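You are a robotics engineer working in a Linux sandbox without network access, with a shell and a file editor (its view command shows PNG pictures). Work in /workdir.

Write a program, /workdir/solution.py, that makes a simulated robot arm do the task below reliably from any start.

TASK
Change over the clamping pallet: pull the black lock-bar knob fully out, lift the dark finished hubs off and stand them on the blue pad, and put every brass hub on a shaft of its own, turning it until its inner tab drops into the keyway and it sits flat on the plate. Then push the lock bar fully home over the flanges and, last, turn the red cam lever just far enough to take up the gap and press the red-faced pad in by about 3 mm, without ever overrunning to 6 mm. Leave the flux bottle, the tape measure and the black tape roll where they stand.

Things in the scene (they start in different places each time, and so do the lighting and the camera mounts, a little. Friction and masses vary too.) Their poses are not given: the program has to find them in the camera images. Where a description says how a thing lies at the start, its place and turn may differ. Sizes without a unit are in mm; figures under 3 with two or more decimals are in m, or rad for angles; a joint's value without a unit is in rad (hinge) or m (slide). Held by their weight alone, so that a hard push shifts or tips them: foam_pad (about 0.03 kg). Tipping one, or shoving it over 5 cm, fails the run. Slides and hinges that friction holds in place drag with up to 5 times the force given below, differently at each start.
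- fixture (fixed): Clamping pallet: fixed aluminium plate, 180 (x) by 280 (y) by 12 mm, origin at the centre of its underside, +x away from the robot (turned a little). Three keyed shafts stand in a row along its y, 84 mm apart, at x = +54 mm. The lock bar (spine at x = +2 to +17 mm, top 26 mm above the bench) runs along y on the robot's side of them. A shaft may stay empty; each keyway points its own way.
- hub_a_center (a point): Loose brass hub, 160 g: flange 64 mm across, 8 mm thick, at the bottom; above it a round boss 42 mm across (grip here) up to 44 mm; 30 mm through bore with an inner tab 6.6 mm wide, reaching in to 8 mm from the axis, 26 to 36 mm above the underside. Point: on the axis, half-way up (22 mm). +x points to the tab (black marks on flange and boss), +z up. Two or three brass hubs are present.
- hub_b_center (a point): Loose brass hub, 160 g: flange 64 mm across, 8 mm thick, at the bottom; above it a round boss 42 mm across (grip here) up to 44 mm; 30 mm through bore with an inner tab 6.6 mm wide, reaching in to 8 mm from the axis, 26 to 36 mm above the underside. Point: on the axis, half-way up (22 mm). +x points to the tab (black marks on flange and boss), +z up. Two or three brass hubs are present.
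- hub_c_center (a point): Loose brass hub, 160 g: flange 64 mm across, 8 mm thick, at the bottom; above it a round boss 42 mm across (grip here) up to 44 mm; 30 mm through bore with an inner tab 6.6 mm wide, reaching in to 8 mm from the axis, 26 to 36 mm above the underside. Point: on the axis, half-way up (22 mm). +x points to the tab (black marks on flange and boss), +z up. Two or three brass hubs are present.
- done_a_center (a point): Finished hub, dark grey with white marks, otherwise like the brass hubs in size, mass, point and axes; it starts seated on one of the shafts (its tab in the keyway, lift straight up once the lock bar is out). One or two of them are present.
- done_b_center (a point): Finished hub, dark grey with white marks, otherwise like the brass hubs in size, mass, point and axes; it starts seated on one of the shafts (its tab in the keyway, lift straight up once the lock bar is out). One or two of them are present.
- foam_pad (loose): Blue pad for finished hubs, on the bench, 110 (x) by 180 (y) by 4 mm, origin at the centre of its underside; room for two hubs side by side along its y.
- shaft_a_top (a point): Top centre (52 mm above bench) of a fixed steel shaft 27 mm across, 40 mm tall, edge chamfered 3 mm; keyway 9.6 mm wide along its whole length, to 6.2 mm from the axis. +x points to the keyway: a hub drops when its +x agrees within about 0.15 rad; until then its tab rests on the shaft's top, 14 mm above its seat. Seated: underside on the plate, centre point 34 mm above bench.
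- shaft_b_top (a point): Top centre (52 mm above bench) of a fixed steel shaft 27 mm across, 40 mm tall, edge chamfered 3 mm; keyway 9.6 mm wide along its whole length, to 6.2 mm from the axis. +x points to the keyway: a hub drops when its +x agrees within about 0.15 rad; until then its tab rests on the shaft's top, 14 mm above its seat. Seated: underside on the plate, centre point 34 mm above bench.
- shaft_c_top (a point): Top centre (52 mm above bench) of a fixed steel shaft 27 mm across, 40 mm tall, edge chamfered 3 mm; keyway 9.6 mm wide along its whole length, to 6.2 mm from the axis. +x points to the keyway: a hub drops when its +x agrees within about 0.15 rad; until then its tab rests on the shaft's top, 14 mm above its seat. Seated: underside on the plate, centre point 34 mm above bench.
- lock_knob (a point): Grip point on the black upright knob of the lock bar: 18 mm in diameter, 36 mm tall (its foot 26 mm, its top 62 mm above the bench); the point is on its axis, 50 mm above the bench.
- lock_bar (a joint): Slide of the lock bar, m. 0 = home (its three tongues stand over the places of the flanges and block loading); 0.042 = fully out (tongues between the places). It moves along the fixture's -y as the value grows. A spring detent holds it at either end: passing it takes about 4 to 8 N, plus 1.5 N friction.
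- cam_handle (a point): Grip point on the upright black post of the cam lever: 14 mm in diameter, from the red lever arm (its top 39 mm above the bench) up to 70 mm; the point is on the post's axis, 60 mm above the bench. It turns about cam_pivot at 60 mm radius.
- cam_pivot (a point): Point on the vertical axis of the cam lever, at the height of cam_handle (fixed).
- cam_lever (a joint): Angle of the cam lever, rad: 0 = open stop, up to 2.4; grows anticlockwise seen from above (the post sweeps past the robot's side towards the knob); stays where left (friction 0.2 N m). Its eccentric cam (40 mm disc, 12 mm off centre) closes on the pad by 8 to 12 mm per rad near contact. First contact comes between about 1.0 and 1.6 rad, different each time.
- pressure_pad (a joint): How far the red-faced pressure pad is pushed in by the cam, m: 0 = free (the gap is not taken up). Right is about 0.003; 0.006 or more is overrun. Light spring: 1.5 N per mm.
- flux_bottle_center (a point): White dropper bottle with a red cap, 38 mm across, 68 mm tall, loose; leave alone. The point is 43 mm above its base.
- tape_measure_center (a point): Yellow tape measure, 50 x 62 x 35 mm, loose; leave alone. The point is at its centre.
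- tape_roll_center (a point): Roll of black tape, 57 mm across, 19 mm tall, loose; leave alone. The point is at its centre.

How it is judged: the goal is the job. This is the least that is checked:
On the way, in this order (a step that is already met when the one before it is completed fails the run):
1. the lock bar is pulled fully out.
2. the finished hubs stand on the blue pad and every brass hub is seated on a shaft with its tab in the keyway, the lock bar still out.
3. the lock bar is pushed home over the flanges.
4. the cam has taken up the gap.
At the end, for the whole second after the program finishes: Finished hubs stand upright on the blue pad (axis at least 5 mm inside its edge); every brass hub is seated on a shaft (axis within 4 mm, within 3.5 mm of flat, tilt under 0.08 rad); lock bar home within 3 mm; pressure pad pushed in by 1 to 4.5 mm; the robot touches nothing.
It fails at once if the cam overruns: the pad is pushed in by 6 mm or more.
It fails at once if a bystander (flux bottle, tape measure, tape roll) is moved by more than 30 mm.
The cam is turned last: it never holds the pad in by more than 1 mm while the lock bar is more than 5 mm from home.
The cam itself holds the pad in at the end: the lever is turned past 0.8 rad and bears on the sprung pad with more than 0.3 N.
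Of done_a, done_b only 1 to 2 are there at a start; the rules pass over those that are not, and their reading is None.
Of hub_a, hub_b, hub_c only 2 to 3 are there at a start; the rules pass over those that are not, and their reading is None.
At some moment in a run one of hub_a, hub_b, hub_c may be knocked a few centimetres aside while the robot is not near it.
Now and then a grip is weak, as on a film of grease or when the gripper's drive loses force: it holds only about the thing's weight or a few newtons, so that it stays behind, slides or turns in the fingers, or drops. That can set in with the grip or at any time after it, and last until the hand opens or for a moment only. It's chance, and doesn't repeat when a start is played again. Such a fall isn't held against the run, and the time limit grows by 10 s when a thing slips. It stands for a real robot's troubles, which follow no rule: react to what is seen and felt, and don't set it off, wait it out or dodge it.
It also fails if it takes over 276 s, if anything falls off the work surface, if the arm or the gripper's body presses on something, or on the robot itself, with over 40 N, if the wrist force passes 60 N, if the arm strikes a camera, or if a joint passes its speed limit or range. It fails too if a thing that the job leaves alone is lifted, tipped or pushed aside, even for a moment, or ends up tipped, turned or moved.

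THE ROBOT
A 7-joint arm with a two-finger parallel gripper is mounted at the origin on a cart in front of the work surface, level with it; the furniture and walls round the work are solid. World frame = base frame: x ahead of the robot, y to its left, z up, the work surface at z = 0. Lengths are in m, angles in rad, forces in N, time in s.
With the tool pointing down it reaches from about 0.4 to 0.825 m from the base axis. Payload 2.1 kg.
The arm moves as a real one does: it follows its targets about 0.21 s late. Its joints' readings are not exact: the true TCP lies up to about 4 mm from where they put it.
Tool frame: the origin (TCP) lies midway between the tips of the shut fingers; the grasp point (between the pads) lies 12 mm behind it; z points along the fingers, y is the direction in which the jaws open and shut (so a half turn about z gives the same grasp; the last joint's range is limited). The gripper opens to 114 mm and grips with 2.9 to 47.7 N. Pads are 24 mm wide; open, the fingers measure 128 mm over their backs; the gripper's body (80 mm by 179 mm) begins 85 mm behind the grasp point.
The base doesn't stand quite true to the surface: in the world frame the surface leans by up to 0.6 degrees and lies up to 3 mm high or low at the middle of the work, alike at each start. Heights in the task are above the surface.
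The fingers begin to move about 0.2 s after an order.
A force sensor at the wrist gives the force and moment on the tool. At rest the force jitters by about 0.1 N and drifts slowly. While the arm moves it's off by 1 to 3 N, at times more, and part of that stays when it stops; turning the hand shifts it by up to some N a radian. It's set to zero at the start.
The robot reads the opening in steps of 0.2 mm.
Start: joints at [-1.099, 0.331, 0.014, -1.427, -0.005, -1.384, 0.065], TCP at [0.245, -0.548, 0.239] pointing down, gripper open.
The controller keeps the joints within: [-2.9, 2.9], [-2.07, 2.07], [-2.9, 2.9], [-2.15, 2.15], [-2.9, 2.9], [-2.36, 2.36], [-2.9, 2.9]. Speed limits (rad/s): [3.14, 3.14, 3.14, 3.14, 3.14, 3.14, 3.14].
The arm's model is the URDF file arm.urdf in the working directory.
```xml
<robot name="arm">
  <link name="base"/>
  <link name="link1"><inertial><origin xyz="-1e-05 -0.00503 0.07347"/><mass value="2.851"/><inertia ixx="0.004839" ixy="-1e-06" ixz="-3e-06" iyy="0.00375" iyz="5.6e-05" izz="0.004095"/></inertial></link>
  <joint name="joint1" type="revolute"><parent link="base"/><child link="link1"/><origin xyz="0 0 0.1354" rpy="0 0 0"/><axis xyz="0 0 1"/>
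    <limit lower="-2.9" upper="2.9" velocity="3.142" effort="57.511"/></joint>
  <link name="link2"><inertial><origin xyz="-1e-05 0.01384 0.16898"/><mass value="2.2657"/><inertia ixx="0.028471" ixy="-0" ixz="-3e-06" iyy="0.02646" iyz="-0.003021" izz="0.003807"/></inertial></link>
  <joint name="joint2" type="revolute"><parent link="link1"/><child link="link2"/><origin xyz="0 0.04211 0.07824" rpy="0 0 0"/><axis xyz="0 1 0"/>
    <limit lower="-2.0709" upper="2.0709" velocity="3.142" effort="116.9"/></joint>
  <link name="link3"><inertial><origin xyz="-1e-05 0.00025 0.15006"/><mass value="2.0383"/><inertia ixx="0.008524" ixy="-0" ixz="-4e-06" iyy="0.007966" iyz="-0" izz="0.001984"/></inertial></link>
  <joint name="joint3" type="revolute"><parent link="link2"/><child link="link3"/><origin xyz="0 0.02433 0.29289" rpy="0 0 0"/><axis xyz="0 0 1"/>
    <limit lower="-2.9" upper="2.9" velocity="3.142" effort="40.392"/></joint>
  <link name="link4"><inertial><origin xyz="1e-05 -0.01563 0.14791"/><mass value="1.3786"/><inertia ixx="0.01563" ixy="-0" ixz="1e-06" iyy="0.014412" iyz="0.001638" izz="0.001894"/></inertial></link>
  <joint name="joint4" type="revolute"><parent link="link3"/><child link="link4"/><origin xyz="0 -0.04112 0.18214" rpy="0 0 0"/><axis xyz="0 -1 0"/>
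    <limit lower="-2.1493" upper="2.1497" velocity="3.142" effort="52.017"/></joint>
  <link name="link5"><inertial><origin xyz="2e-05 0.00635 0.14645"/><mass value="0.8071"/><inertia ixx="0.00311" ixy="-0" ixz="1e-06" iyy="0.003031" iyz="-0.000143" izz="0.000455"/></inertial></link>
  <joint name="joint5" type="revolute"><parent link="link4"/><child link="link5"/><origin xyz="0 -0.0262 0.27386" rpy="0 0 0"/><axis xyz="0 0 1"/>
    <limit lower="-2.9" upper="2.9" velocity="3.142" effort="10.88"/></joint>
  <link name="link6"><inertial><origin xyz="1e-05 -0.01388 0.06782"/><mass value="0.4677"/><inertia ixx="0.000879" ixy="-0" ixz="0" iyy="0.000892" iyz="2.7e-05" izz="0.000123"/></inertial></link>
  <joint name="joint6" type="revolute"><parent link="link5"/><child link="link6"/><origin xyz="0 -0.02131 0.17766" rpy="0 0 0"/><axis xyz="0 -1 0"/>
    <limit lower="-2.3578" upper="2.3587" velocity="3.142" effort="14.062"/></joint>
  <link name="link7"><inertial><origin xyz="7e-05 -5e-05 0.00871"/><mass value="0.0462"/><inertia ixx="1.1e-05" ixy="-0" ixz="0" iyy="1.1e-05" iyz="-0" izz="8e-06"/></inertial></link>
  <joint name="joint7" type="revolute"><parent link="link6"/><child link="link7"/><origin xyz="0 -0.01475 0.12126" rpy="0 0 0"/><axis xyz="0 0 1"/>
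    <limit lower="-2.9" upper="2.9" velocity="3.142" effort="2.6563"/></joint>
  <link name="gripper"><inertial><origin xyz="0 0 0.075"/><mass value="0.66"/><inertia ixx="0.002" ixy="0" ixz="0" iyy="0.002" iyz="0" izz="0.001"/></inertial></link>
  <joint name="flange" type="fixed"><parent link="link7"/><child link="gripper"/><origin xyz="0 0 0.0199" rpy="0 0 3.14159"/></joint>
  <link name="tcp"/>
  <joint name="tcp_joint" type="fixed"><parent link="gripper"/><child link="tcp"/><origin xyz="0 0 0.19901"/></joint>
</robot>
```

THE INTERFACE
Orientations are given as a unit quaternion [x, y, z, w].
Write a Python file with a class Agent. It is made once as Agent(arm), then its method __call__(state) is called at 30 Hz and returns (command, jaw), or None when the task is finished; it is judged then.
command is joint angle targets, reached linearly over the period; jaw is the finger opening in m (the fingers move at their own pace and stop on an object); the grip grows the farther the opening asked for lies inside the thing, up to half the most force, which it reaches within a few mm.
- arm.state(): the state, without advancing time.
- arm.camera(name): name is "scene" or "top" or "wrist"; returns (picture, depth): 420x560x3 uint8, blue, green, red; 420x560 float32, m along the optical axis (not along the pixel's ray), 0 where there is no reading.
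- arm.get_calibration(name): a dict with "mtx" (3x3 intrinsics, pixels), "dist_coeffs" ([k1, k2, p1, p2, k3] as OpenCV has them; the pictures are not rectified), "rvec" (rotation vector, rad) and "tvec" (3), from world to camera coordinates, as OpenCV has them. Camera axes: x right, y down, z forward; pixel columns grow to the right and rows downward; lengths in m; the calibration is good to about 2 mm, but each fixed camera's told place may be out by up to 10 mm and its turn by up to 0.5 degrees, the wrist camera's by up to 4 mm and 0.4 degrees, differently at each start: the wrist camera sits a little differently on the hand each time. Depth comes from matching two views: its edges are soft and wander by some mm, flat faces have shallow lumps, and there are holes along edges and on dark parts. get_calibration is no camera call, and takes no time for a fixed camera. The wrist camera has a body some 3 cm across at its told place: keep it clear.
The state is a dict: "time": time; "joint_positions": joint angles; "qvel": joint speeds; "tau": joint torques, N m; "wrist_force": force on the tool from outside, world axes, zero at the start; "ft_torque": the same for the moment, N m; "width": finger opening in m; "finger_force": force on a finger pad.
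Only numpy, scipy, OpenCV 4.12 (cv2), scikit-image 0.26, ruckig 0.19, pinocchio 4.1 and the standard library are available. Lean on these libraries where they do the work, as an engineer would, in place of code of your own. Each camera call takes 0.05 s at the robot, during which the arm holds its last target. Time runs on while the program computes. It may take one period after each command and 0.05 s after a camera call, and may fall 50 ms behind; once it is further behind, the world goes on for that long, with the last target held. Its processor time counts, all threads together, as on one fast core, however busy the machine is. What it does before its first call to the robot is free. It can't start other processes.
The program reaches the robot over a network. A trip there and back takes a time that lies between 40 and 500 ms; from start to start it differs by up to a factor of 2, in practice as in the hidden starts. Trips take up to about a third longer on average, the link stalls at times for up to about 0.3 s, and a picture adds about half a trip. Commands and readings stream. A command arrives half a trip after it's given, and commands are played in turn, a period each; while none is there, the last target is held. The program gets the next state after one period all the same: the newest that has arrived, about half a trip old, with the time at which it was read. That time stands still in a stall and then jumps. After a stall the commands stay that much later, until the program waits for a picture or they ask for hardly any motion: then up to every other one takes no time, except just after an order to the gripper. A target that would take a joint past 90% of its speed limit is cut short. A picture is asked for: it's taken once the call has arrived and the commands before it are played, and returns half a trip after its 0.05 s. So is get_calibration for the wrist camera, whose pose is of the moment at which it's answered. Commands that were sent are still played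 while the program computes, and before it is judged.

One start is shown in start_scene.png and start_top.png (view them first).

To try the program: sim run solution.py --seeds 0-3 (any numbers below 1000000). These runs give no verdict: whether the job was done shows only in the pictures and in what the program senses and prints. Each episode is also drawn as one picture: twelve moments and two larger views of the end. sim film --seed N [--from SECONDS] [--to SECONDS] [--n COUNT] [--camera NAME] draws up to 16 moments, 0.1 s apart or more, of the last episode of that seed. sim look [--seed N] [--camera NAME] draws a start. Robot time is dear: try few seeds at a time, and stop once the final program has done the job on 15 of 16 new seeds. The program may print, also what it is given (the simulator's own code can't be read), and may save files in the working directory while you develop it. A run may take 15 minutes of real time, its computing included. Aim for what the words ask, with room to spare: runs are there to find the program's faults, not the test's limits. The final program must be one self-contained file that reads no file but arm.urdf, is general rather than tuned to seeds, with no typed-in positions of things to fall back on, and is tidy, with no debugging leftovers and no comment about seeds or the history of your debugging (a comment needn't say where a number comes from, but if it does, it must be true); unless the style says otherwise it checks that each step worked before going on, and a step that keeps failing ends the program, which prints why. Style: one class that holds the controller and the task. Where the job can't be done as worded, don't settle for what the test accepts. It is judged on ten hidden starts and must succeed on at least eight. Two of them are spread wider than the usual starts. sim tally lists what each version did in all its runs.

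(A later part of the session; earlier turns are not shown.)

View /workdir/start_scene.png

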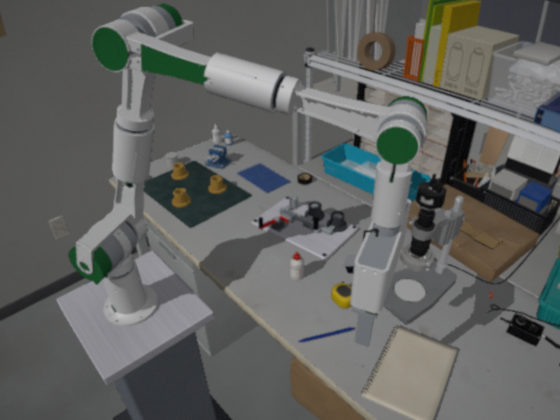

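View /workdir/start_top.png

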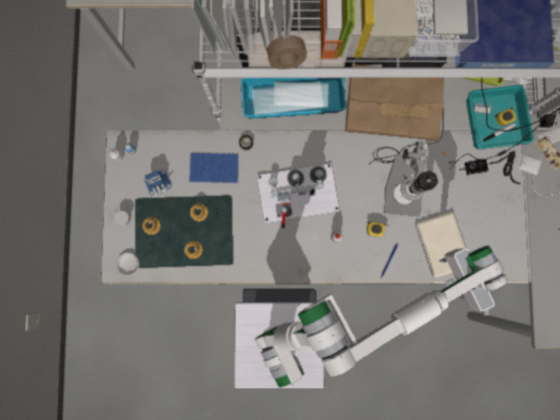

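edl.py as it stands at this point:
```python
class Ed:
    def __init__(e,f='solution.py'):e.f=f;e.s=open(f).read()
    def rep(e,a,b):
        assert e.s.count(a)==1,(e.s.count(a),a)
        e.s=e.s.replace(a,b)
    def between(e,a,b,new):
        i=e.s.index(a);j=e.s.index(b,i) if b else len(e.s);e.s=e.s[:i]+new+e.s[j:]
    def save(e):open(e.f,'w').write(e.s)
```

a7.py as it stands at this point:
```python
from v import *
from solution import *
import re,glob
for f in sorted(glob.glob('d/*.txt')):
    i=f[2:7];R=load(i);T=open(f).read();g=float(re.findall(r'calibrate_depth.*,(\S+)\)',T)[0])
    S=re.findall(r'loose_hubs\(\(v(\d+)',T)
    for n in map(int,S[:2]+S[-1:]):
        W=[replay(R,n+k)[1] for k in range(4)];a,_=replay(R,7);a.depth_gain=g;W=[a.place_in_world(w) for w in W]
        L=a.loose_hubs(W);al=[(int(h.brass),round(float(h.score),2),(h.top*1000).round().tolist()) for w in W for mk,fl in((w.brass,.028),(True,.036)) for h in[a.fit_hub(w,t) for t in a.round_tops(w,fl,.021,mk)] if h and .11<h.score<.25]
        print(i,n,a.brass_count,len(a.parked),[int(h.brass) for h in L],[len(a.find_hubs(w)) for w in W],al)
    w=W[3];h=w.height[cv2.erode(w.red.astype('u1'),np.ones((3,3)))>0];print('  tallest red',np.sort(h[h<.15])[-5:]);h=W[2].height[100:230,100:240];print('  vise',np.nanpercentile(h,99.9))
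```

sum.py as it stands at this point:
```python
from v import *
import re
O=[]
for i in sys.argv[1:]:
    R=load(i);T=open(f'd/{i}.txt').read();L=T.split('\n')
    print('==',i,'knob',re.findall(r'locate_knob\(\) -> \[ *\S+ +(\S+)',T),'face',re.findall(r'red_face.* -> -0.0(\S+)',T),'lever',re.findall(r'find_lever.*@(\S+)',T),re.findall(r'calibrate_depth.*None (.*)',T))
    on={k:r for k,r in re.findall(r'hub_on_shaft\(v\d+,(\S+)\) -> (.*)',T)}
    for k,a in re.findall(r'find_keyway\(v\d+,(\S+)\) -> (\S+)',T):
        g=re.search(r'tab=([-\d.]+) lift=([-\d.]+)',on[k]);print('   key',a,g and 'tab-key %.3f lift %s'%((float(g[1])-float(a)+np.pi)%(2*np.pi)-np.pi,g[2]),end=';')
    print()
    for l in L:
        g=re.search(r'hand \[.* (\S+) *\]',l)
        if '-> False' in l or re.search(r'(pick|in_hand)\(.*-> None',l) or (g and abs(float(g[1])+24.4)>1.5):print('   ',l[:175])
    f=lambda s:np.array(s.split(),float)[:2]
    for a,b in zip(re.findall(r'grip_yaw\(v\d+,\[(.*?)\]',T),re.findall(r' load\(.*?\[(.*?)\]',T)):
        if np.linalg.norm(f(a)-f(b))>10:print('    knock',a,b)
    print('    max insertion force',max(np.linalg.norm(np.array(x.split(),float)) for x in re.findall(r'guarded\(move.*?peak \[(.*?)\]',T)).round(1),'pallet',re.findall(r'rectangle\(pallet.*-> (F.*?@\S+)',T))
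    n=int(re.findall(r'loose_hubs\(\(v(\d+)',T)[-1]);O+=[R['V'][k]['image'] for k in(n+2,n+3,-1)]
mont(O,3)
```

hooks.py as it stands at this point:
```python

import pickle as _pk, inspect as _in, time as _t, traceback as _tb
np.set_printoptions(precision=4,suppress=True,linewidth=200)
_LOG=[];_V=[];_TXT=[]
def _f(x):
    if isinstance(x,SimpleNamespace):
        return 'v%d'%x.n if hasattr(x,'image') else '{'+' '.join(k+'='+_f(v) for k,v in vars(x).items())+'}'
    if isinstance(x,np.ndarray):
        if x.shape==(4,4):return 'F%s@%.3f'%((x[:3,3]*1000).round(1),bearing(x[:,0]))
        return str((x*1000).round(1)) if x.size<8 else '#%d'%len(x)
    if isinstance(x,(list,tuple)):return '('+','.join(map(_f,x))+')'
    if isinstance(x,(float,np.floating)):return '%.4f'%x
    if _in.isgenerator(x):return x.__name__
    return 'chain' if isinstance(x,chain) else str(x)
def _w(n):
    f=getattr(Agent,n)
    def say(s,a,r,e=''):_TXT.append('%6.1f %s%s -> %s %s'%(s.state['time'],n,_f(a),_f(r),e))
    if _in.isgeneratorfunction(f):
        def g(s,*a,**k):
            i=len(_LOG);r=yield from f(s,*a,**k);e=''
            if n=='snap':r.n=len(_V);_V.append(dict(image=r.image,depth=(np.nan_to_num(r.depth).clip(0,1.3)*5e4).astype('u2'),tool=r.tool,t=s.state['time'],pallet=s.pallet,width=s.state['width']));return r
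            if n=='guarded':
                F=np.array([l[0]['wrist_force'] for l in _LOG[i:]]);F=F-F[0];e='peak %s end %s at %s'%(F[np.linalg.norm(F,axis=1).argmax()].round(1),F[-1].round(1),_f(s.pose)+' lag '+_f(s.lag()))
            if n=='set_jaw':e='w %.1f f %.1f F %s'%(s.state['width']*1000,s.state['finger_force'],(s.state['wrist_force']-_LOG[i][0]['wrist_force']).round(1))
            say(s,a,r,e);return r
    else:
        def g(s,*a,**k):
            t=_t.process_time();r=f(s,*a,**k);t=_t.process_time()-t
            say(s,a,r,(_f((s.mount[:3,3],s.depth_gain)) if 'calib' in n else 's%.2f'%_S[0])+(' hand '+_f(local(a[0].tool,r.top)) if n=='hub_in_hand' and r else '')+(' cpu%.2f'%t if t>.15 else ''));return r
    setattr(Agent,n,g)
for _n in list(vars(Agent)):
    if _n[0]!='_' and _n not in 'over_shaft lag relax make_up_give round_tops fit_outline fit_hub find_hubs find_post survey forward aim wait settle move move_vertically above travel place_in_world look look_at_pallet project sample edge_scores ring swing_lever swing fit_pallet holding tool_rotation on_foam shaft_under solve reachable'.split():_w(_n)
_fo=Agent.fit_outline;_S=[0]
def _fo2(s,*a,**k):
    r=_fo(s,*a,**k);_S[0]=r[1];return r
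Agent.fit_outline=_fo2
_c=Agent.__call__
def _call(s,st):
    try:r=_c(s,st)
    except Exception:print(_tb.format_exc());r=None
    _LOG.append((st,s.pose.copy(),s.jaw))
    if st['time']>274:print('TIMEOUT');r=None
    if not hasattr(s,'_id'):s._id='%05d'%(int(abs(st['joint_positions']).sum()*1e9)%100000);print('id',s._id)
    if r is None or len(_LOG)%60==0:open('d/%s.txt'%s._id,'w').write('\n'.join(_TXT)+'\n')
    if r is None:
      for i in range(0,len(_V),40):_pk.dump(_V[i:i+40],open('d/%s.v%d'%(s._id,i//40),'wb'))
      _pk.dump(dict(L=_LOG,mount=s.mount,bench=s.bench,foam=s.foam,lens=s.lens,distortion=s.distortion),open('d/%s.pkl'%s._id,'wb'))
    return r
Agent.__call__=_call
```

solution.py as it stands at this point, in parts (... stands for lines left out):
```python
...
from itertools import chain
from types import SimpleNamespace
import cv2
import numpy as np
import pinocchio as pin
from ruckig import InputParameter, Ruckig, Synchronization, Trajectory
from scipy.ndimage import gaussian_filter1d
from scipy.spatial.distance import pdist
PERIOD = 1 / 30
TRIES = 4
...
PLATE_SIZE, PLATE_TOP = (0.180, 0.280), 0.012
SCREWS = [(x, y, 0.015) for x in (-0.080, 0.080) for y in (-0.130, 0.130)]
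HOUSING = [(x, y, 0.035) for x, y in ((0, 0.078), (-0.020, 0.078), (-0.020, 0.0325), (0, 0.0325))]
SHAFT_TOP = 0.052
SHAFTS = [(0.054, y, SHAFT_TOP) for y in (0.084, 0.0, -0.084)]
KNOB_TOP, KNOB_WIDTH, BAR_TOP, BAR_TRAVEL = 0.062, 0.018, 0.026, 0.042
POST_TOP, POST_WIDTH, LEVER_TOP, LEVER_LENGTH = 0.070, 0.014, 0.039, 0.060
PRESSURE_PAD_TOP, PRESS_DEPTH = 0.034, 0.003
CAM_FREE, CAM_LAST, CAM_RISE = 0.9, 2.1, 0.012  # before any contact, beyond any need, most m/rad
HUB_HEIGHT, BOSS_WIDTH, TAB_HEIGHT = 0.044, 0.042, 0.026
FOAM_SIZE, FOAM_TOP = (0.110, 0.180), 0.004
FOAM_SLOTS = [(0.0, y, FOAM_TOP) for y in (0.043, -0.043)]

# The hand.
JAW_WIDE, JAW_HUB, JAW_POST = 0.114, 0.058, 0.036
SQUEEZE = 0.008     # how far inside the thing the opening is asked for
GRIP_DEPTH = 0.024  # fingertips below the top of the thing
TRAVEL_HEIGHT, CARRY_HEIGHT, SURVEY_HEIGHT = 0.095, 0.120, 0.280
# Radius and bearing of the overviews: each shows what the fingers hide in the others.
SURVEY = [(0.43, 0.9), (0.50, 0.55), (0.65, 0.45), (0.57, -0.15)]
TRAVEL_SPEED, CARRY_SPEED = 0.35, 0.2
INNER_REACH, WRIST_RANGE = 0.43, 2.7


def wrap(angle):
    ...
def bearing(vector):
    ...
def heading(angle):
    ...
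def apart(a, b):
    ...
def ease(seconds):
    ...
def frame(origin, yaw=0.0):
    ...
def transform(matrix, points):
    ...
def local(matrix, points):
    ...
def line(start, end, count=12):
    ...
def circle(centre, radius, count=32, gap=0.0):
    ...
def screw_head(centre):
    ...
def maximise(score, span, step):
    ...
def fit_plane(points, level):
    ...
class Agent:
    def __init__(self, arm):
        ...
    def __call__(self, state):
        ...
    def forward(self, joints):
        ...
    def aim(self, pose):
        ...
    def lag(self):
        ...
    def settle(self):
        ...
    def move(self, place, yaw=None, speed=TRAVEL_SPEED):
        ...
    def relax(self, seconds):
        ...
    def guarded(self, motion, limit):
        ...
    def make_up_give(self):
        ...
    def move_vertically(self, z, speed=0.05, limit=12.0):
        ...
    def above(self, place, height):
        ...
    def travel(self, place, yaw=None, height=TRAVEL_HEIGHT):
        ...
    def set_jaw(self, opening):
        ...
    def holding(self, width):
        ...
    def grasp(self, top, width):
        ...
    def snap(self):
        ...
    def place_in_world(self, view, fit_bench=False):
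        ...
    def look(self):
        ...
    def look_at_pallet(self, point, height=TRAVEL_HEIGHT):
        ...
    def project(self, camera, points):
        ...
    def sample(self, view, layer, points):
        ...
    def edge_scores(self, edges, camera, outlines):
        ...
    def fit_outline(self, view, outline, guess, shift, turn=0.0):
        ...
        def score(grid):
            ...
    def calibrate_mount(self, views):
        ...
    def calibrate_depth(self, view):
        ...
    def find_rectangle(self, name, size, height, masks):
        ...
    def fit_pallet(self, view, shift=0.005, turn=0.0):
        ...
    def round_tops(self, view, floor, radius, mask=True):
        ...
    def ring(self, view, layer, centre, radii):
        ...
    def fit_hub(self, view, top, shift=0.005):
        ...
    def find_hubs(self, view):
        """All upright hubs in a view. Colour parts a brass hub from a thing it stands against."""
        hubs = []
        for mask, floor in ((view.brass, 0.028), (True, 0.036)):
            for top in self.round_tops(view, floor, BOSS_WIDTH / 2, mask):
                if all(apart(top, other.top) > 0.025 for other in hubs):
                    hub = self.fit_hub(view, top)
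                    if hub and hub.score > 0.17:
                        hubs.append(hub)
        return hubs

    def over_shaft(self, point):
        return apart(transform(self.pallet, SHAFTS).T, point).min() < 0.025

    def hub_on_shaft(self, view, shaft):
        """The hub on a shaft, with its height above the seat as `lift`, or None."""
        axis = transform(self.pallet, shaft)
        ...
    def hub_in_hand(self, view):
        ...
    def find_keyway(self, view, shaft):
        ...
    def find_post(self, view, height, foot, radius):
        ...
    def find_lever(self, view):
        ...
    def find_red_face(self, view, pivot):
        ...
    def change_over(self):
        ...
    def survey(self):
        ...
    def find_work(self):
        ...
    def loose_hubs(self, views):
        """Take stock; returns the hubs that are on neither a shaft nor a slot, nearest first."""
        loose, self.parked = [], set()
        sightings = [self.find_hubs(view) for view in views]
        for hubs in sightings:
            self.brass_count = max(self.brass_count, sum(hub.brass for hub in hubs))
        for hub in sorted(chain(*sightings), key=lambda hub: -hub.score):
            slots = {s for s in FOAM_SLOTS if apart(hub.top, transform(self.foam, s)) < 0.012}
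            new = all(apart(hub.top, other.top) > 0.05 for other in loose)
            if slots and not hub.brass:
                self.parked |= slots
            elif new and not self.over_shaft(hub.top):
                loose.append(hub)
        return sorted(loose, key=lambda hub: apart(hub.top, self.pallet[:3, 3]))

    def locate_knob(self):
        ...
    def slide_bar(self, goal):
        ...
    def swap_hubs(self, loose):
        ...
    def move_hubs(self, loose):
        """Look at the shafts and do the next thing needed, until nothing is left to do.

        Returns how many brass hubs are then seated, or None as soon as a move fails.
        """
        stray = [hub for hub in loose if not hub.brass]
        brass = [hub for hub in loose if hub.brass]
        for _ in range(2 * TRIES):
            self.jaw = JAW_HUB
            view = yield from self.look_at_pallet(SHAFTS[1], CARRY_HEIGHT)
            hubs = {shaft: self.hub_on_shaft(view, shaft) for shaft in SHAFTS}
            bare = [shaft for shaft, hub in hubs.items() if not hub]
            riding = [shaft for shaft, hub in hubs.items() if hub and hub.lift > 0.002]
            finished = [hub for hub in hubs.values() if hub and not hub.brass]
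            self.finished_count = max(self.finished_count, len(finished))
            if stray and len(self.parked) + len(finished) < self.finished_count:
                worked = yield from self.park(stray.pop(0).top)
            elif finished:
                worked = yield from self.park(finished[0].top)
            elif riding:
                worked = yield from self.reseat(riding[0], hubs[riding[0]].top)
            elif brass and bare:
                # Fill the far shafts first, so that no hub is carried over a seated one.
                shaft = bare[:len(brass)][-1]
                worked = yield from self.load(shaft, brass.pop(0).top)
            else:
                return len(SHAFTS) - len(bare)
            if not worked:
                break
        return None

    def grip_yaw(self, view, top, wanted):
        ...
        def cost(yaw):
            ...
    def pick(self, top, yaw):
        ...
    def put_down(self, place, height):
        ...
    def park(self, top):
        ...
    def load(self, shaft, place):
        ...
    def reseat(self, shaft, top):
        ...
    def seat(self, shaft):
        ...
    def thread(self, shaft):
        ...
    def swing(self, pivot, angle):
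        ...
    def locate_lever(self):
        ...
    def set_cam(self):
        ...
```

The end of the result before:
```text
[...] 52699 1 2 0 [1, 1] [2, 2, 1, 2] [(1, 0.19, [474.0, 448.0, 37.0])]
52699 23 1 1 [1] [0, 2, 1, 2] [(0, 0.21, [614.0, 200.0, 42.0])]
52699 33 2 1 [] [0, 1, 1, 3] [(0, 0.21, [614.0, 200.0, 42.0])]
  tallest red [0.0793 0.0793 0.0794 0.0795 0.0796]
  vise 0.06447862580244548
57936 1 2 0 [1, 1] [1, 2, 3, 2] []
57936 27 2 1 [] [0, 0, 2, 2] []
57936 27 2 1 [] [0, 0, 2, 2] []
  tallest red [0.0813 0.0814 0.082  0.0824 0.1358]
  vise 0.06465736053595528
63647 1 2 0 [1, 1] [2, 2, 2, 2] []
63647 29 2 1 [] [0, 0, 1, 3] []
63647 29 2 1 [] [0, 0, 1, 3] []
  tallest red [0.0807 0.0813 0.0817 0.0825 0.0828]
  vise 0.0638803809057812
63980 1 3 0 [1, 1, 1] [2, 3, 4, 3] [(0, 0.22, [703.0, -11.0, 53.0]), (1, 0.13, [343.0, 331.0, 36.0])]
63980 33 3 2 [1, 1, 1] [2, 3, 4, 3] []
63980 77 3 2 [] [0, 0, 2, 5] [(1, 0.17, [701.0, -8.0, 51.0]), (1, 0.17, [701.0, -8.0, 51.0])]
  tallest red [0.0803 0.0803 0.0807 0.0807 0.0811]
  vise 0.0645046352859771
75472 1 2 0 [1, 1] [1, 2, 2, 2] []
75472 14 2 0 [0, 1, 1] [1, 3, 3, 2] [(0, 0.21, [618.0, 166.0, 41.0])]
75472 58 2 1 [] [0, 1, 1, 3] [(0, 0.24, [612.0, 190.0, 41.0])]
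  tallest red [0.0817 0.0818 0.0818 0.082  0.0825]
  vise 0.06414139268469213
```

```bash
cd /workdir; python3 - <<'E'
from edl import Ed
e=Ed()
e.rep("= 0.095, 0.120, 0.280","= 0.105, 0.125, 0.280")
e.rep("hub.score > 0.17","hub.score > 0.15")
e.between("        loose, self.parked = [], set()","        return sorted(loose",'''        slots = {slot: transform(self.foam, slot) for slot in FOAM_SLOTS}
        self.parked = {slot for slot, place in slots.items()
                       if any(self.parked_at(view, place) for view in views)}
        sightings = [self.find_hubs(view) for view in views]
        for hubs in sightings:
            self.brass_count = max(self.brass_count, sum(hub.brass for hub in hubs))
        loose, taken = [], [slots[slot] for slot in self.parked]
        for hub in sorted(chain(*sightings), key=lambda hub: -hub.score):
            if all(apart(hub.top, place) > 0.05 for place in taken) and not self.over_shaft(hub.top):
                loose.append(hub)
                taken.append(hub.top)
''')
e.rep("all(apart(hub.top, place) > 0.05 for place in taken)","all(apart(hub.top, spot) > 0.05 for spot in taken)")
e.rep("    def over_shaft",'''    def parked_at(self, view, place):
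        """Whether a finished hub stands at a place on the blue pad."""
        hub = self.fit_hub(view, self.above(place, FOAM_TOP + HUB_HEIGHT - 0.001), 0.012)
        return bool(hub) and not hub.brass and hub.score > 0.13

    def over_shaft''')
e.rep("stray = [hub for hub in loose if not hub.brass]","stray = sorted((hub for hub in loose if not hub.brass), key=lambda hub: -hub.score)")
e.save()
e=Ed('hooks.py');e.rep("'over_shaft","'parked_at over_shaft");e.save()
e=Ed('a7.py');e.between(";al=[",None,"""
        al=[[h and round(float(h.score),2) for h in[a.fit_hub(w,a.above(transform(a.foam,s),.047),.012) for w in W[1:]]] for s in FOAM_SLOTS]
        print(i,n,a.brass_count,len(a.parked),[int(h.brass) for h in L],al)
""");e.save()
E
python3 a7.py; awk 'length>100' solution.py
```

```text
38327 1 3 0 [1, 1, 1] [[None, None, None], [None, None, None]]
38327 27 2 1 [1] [[None, 0.26, 0.3], [None, None, None]]
38327 62 2 1 [1] [[None, 0.26, 0.29], [None, None, None]]
44402 1 3 0 [1, 1, 1] [[None, None, None], [None, None, None]]
44402 14 3 0 [0, 1, 1, 1] [[None, None, None], [None, None, None]]
44402 40 1 1 [1] [[0.22, 0.28, None], [None, None, None]]
52699 1 2 0 [1, 1] [[None, None, None], [None, None, None]]
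52699 23 1 1 [1] [[0.21, 0.28, 0.31], [None, None, None]]
52699 33 2 1 [] [[0.21, 0.28, 0.31], [None, None, None]]
57936 1 2 0 [1, 1] [[None, None, None], [None, None, None]]
57936 27 2 1 [] [[None, 0.28, 0.11], [None, None, None]]
57936 27 2 1 [] [[None, 0.28, 0.11], [None, None, None]]
63647 1 2 0 [1, 1] [[None, None, None], [None, None, None]]
63647 29 2 1 [] [[0.1, 0.29, 0.34], [None, None, None]]
63647 29 2 1 [] [[0.1, 0.29, 0.34], [None, None, None]]
63980 1 3 0 [1, 1, 1] [[None, None, None], [None, None, None]]
63980 33 3 2 [1, 1, 1] [[None, 0.34, 0.29], [None, 0.36, 0.36]]
63980 77 3 2 [] [[None, 0.33, 0.3], [None, 0.36, 0.36]]
75472 1 2 0 [1, 1] [[None, None, None], [None, None, None]]
75472 14 2 0 [0, 1, 1] [[None, None, None], [None, None, None]]
75472 58 2 1 [] [[0.24, 0.37, 0.36], [None, None, None]]
```

```bash
cd /workdir; rm -rf old; mkdir old; mv d/[0-9]* old/; cat solution.py hooks.py > dev.py; md5sum solution.py; time sim run dev.py --seeds 200-207 | grep -v drawn; ids=$(ls d/*.txt | tr -dc '0-9\n'); python3 sum.py $(echo "$ids" | tail -4); cp m.png m2.png; python3 sum.py $(echo "$ids" | head -4)
```

View /workdir/m.png

View /workdir/m2.png

```text
4ac496a92e86fe3e282451d583dd29ee  solution.py
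seed 200: ran (136.51 s, 1.97 s of it while the program computed)
  peaks (forces smoothed over 0.04 s; joint_speed as a share of its limit): {'wrist_N': 21.65, 'joint_speed': 0.46}
  printed:
    id 72129
    Done: the pressure pad is pushed in by 2.8 mm.
seed 201: ran (167.42 s, 2.31 s of it while the program computed)
  peaks (forces smoothed over 0.04 s; joint_speed as a share of its limit): {'wrist_N': 31.59, 'joint_speed': 0.48}
  printed:
    id 57160
    Done: the pressure pad is pushed in by 3.3 mm.
seed 202: ran (149.31 s, 2.34 s of it while the program computed)
  peaks (forces smoothed over 0.04 s; joint_speed as a share of its limit): {'wrist_N': 12.6, 'joint_speed': 0.53}
  printed:
    id 80308
    Done: the pressure pad is pushed in by 2.9 mm.
seed 203: ran (141.1 s, 1.82 s of it while the program computed)
  peaks (forces smoothed over 0.04 s; joint_speed as a share of its limit): {'wrist_N': 16.19, 'joint_speed': 0.46}
  printed:
    id 84282
    Done: the pressure pad is pushed in by 2.8 mm.
seed 204: ran (164.47 s, 2.06 s of it while the program computed)
  peaks (forces smoothed over 0.04 s; joint_speed as a share of its limit): {'wrist_N': 25.43, 'joint_speed': 0.46}
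  printed:
    id 52180
    Done: the pressure pad is pushed in by 2.9 mm.
seed 205: ran (139.27 s, 2.05 s of it while the program computed)
  peaks (forces smoothed over 0.04 s; joint_speed as a share of its limit): {'wrist_N': 17.24, 'joint_speed': 0.45}
  printed:
    id 76950
    Done: the pressure pad is pushed in by 2.8 mm.
seed 206: ran (160.88 s, 2.47 s of it while the program computed)
  peaks (forces smoothed over 0.04 s; joint_speed as a share of its limit): {'wrist_N': 24.54, 'joint_speed': 0.45}
  printed:
    id 67192
    Done: the pressure pad is pushed in by 3.0 mm.
seed 207: ran (164.6 s, 2.42 s of it while the program computed)
  peaks (forces smoothed over 0.04 s; joint_speed as a share of its limit): {'wrist_N': 14.15, 'joint_speed': 0.45}
  printed:
    id 72580
    Done: the pressure pad is pushed in by 2.8 mm.
8 run
== 72580 knob ['-50.2', '-50.2', '-92.', '-92.', '-50.'] face ['319', '318', '319', '295', '288', '290'] lever ['2.639', '-2.213'] ['([  71.9  -19.6 -178.5],1.0023)']
   key 2.6042 tab-key 0.023 lift -0.0004;   key 2.3118 tab-key -0.017 lift -0.0004;   key 2.5344 tab-key -0.020 lift -0.0003;
    knock 353.7 184.1  40.6 386.2 228.2  38.8
    max insertion force 4.0 pallet ['F[ 483. -186.   -1.]@-0.611']
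== 76950 knob ['-50.3', '-50.2', '-92.3', '-92.2', '-50.1'] face ['321', '321', '319', '295', '292', '293'] lever ['2.823', '-2.092'] ['([  72.3  -20.2 -177.3],1.0047)']
   key -3.0104 tab-key -0.021 lift -0.0003;   key -2.7502 tab-key -0.005 lift -0.0002;
    knock 414.9 202.4  40.9 384.6 234.4  38.9
    max insertion force 3.3 pallet ['F[ 513.  -195.     0.2]@-0.091']
== 80308 knob ['-50.', '-49.9', '-92.1', '-92.2', '-49.9'] face ['317', '319', '319', '306', '290', '288', '289'] lever ['2.703', '-2.023'] ['([  77.8  -20.5 -180. ],1.0037)']
   key 3.0094 tab-key -0.014 lift -0.0005;   key -3.1315 tab-key -0.025 lift -0.0004;
      40.8 hub_in_hand(v12) -> {top=[632.7 260.2 138.5] brass=False score=0.2127 tilt=0.0339 tab=None} s0.21 hand [ -0.2  -0.1 -19.6]
      60.2 hub_in_hand(v18) -> {top=[370.4 215.8  41.6] brass=True score=0.2464 tilt=0.0238 tab=0.0040} s0.25 hand [  4.8  -0.7 -13.2]
    knock 427.9 386.3  39.  442.3 331.4  38.4
    max insertion force 2.9 pallet ['F[525.  -36.   -1.1]@-0.171']
== 84282 knob ['-50.3', '-50.3', '-92.1', '-92.2', '-50.2'] face ['320', '318', '316', '293', '290', '292'] lever ['2.872', '-2.068'] ['([  76.1  -22.7 -182.8],1.0054)']
   key -2.8444 tab-key 0.001 lift -0.0004;   key 2.6122 tab-key -0.055 lift -0.0003;
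    knock 338.  253.4  39.8 381.8 258.   38.6
    max insertion force 3.6 pallet ['F[ 534.  -105.    -0.2]@-0.211']
== 52180 knob ['-50.1', '-50.1', '-92.2', '-92.3', '-50.2'] face ['319', '319', '320', '302', '292', '290', '290'] lever ['2.851', '-1.940'] ['([  75.4  -21.2 -180.5],0.9986)']
   key 2.5296 tab-key -0.045 lift -0.0004;   key 2.3921 tab-key -0.052 lift -0.0003;
      35.7 hub_in_hand(v11) -> {top=[712.7  17.6  54.7] brass=False score=0.3041 tilt=0.0250 tab=None} s0.30 hand [  2.4  -0.2 -13.8]
    knock 461.5 337.1  40.2 420.2 371.4  37.1
    max insertion force 3.6 pallet ['F[642.  -57.   -3.5]@-0.171']
== 57160 knob ['-50.1', '-50.', '-92.3', '-92.2', '-50.'] face ['317', '319', '321', '293', '290', '286', '284'] lever ['2.718', '-2.131'] ['([  75.7  -21.3 -179.8],1.0008)']
   key 3.1204 tab-key 0.017 lift -0.0004;   key -2.7894 tab-key -0.029 lift -0.0004;   key -2.9766 tab-key -0.018 lift -0.0004;
    knock 361.4 206.1  40.5 343.5 240.   38.5
    max insertion force 4.0 pallet ['F[ 552.  -111.    -2.3]@0.309']
== 67192 knob ['-50.3', '-50.2', '-92.4', '-92.3', '-50.4'] face ['316', '318', '287', '287'] lever ['2.946', '-2.238'] ['([  73.1  -22.1 -180.5],1.0019)']
   key 2.8078 tab-key -0.018 lift -0.0004;   key -2.8994 tab-key -0.009 lift -0.0003;   key -2.5307 tab-key -0.012 lift -0.0003;
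      78.3 hub_in_hand(v24) -> {top=[482.3 303.9  41.5] brass=True score=0.2629 tilt=0.0229 tab=2.9603} s0.26 hand [ -0.7  -0.3 -13. ]
    knock 317.4 336.5  39.2 384.4 350.5  37. 
    max insertion force 4.3 pallet ['F[ 540.  -102.    -1.7]@0.069']
== 72129 knob ['-50.', '-50.', '-91.9', '-92.', '-50.1'] face ['319', '320', '298', '290', '290'] lever ['2.939', '-2.128'] ['([  73.6  -21.2 -180.8],1.0004)']
   key 3.0993 tab-key 0.005 lift -0.0004;   key 2.3086 tab-key -0.061 lift -0.0005;
    max insertion force 3.9 pallet ['F[ 561. -138.   -1.]@-0.451']

real	10m11.222s
user	0m0.029s
sys	0m0.018s
```

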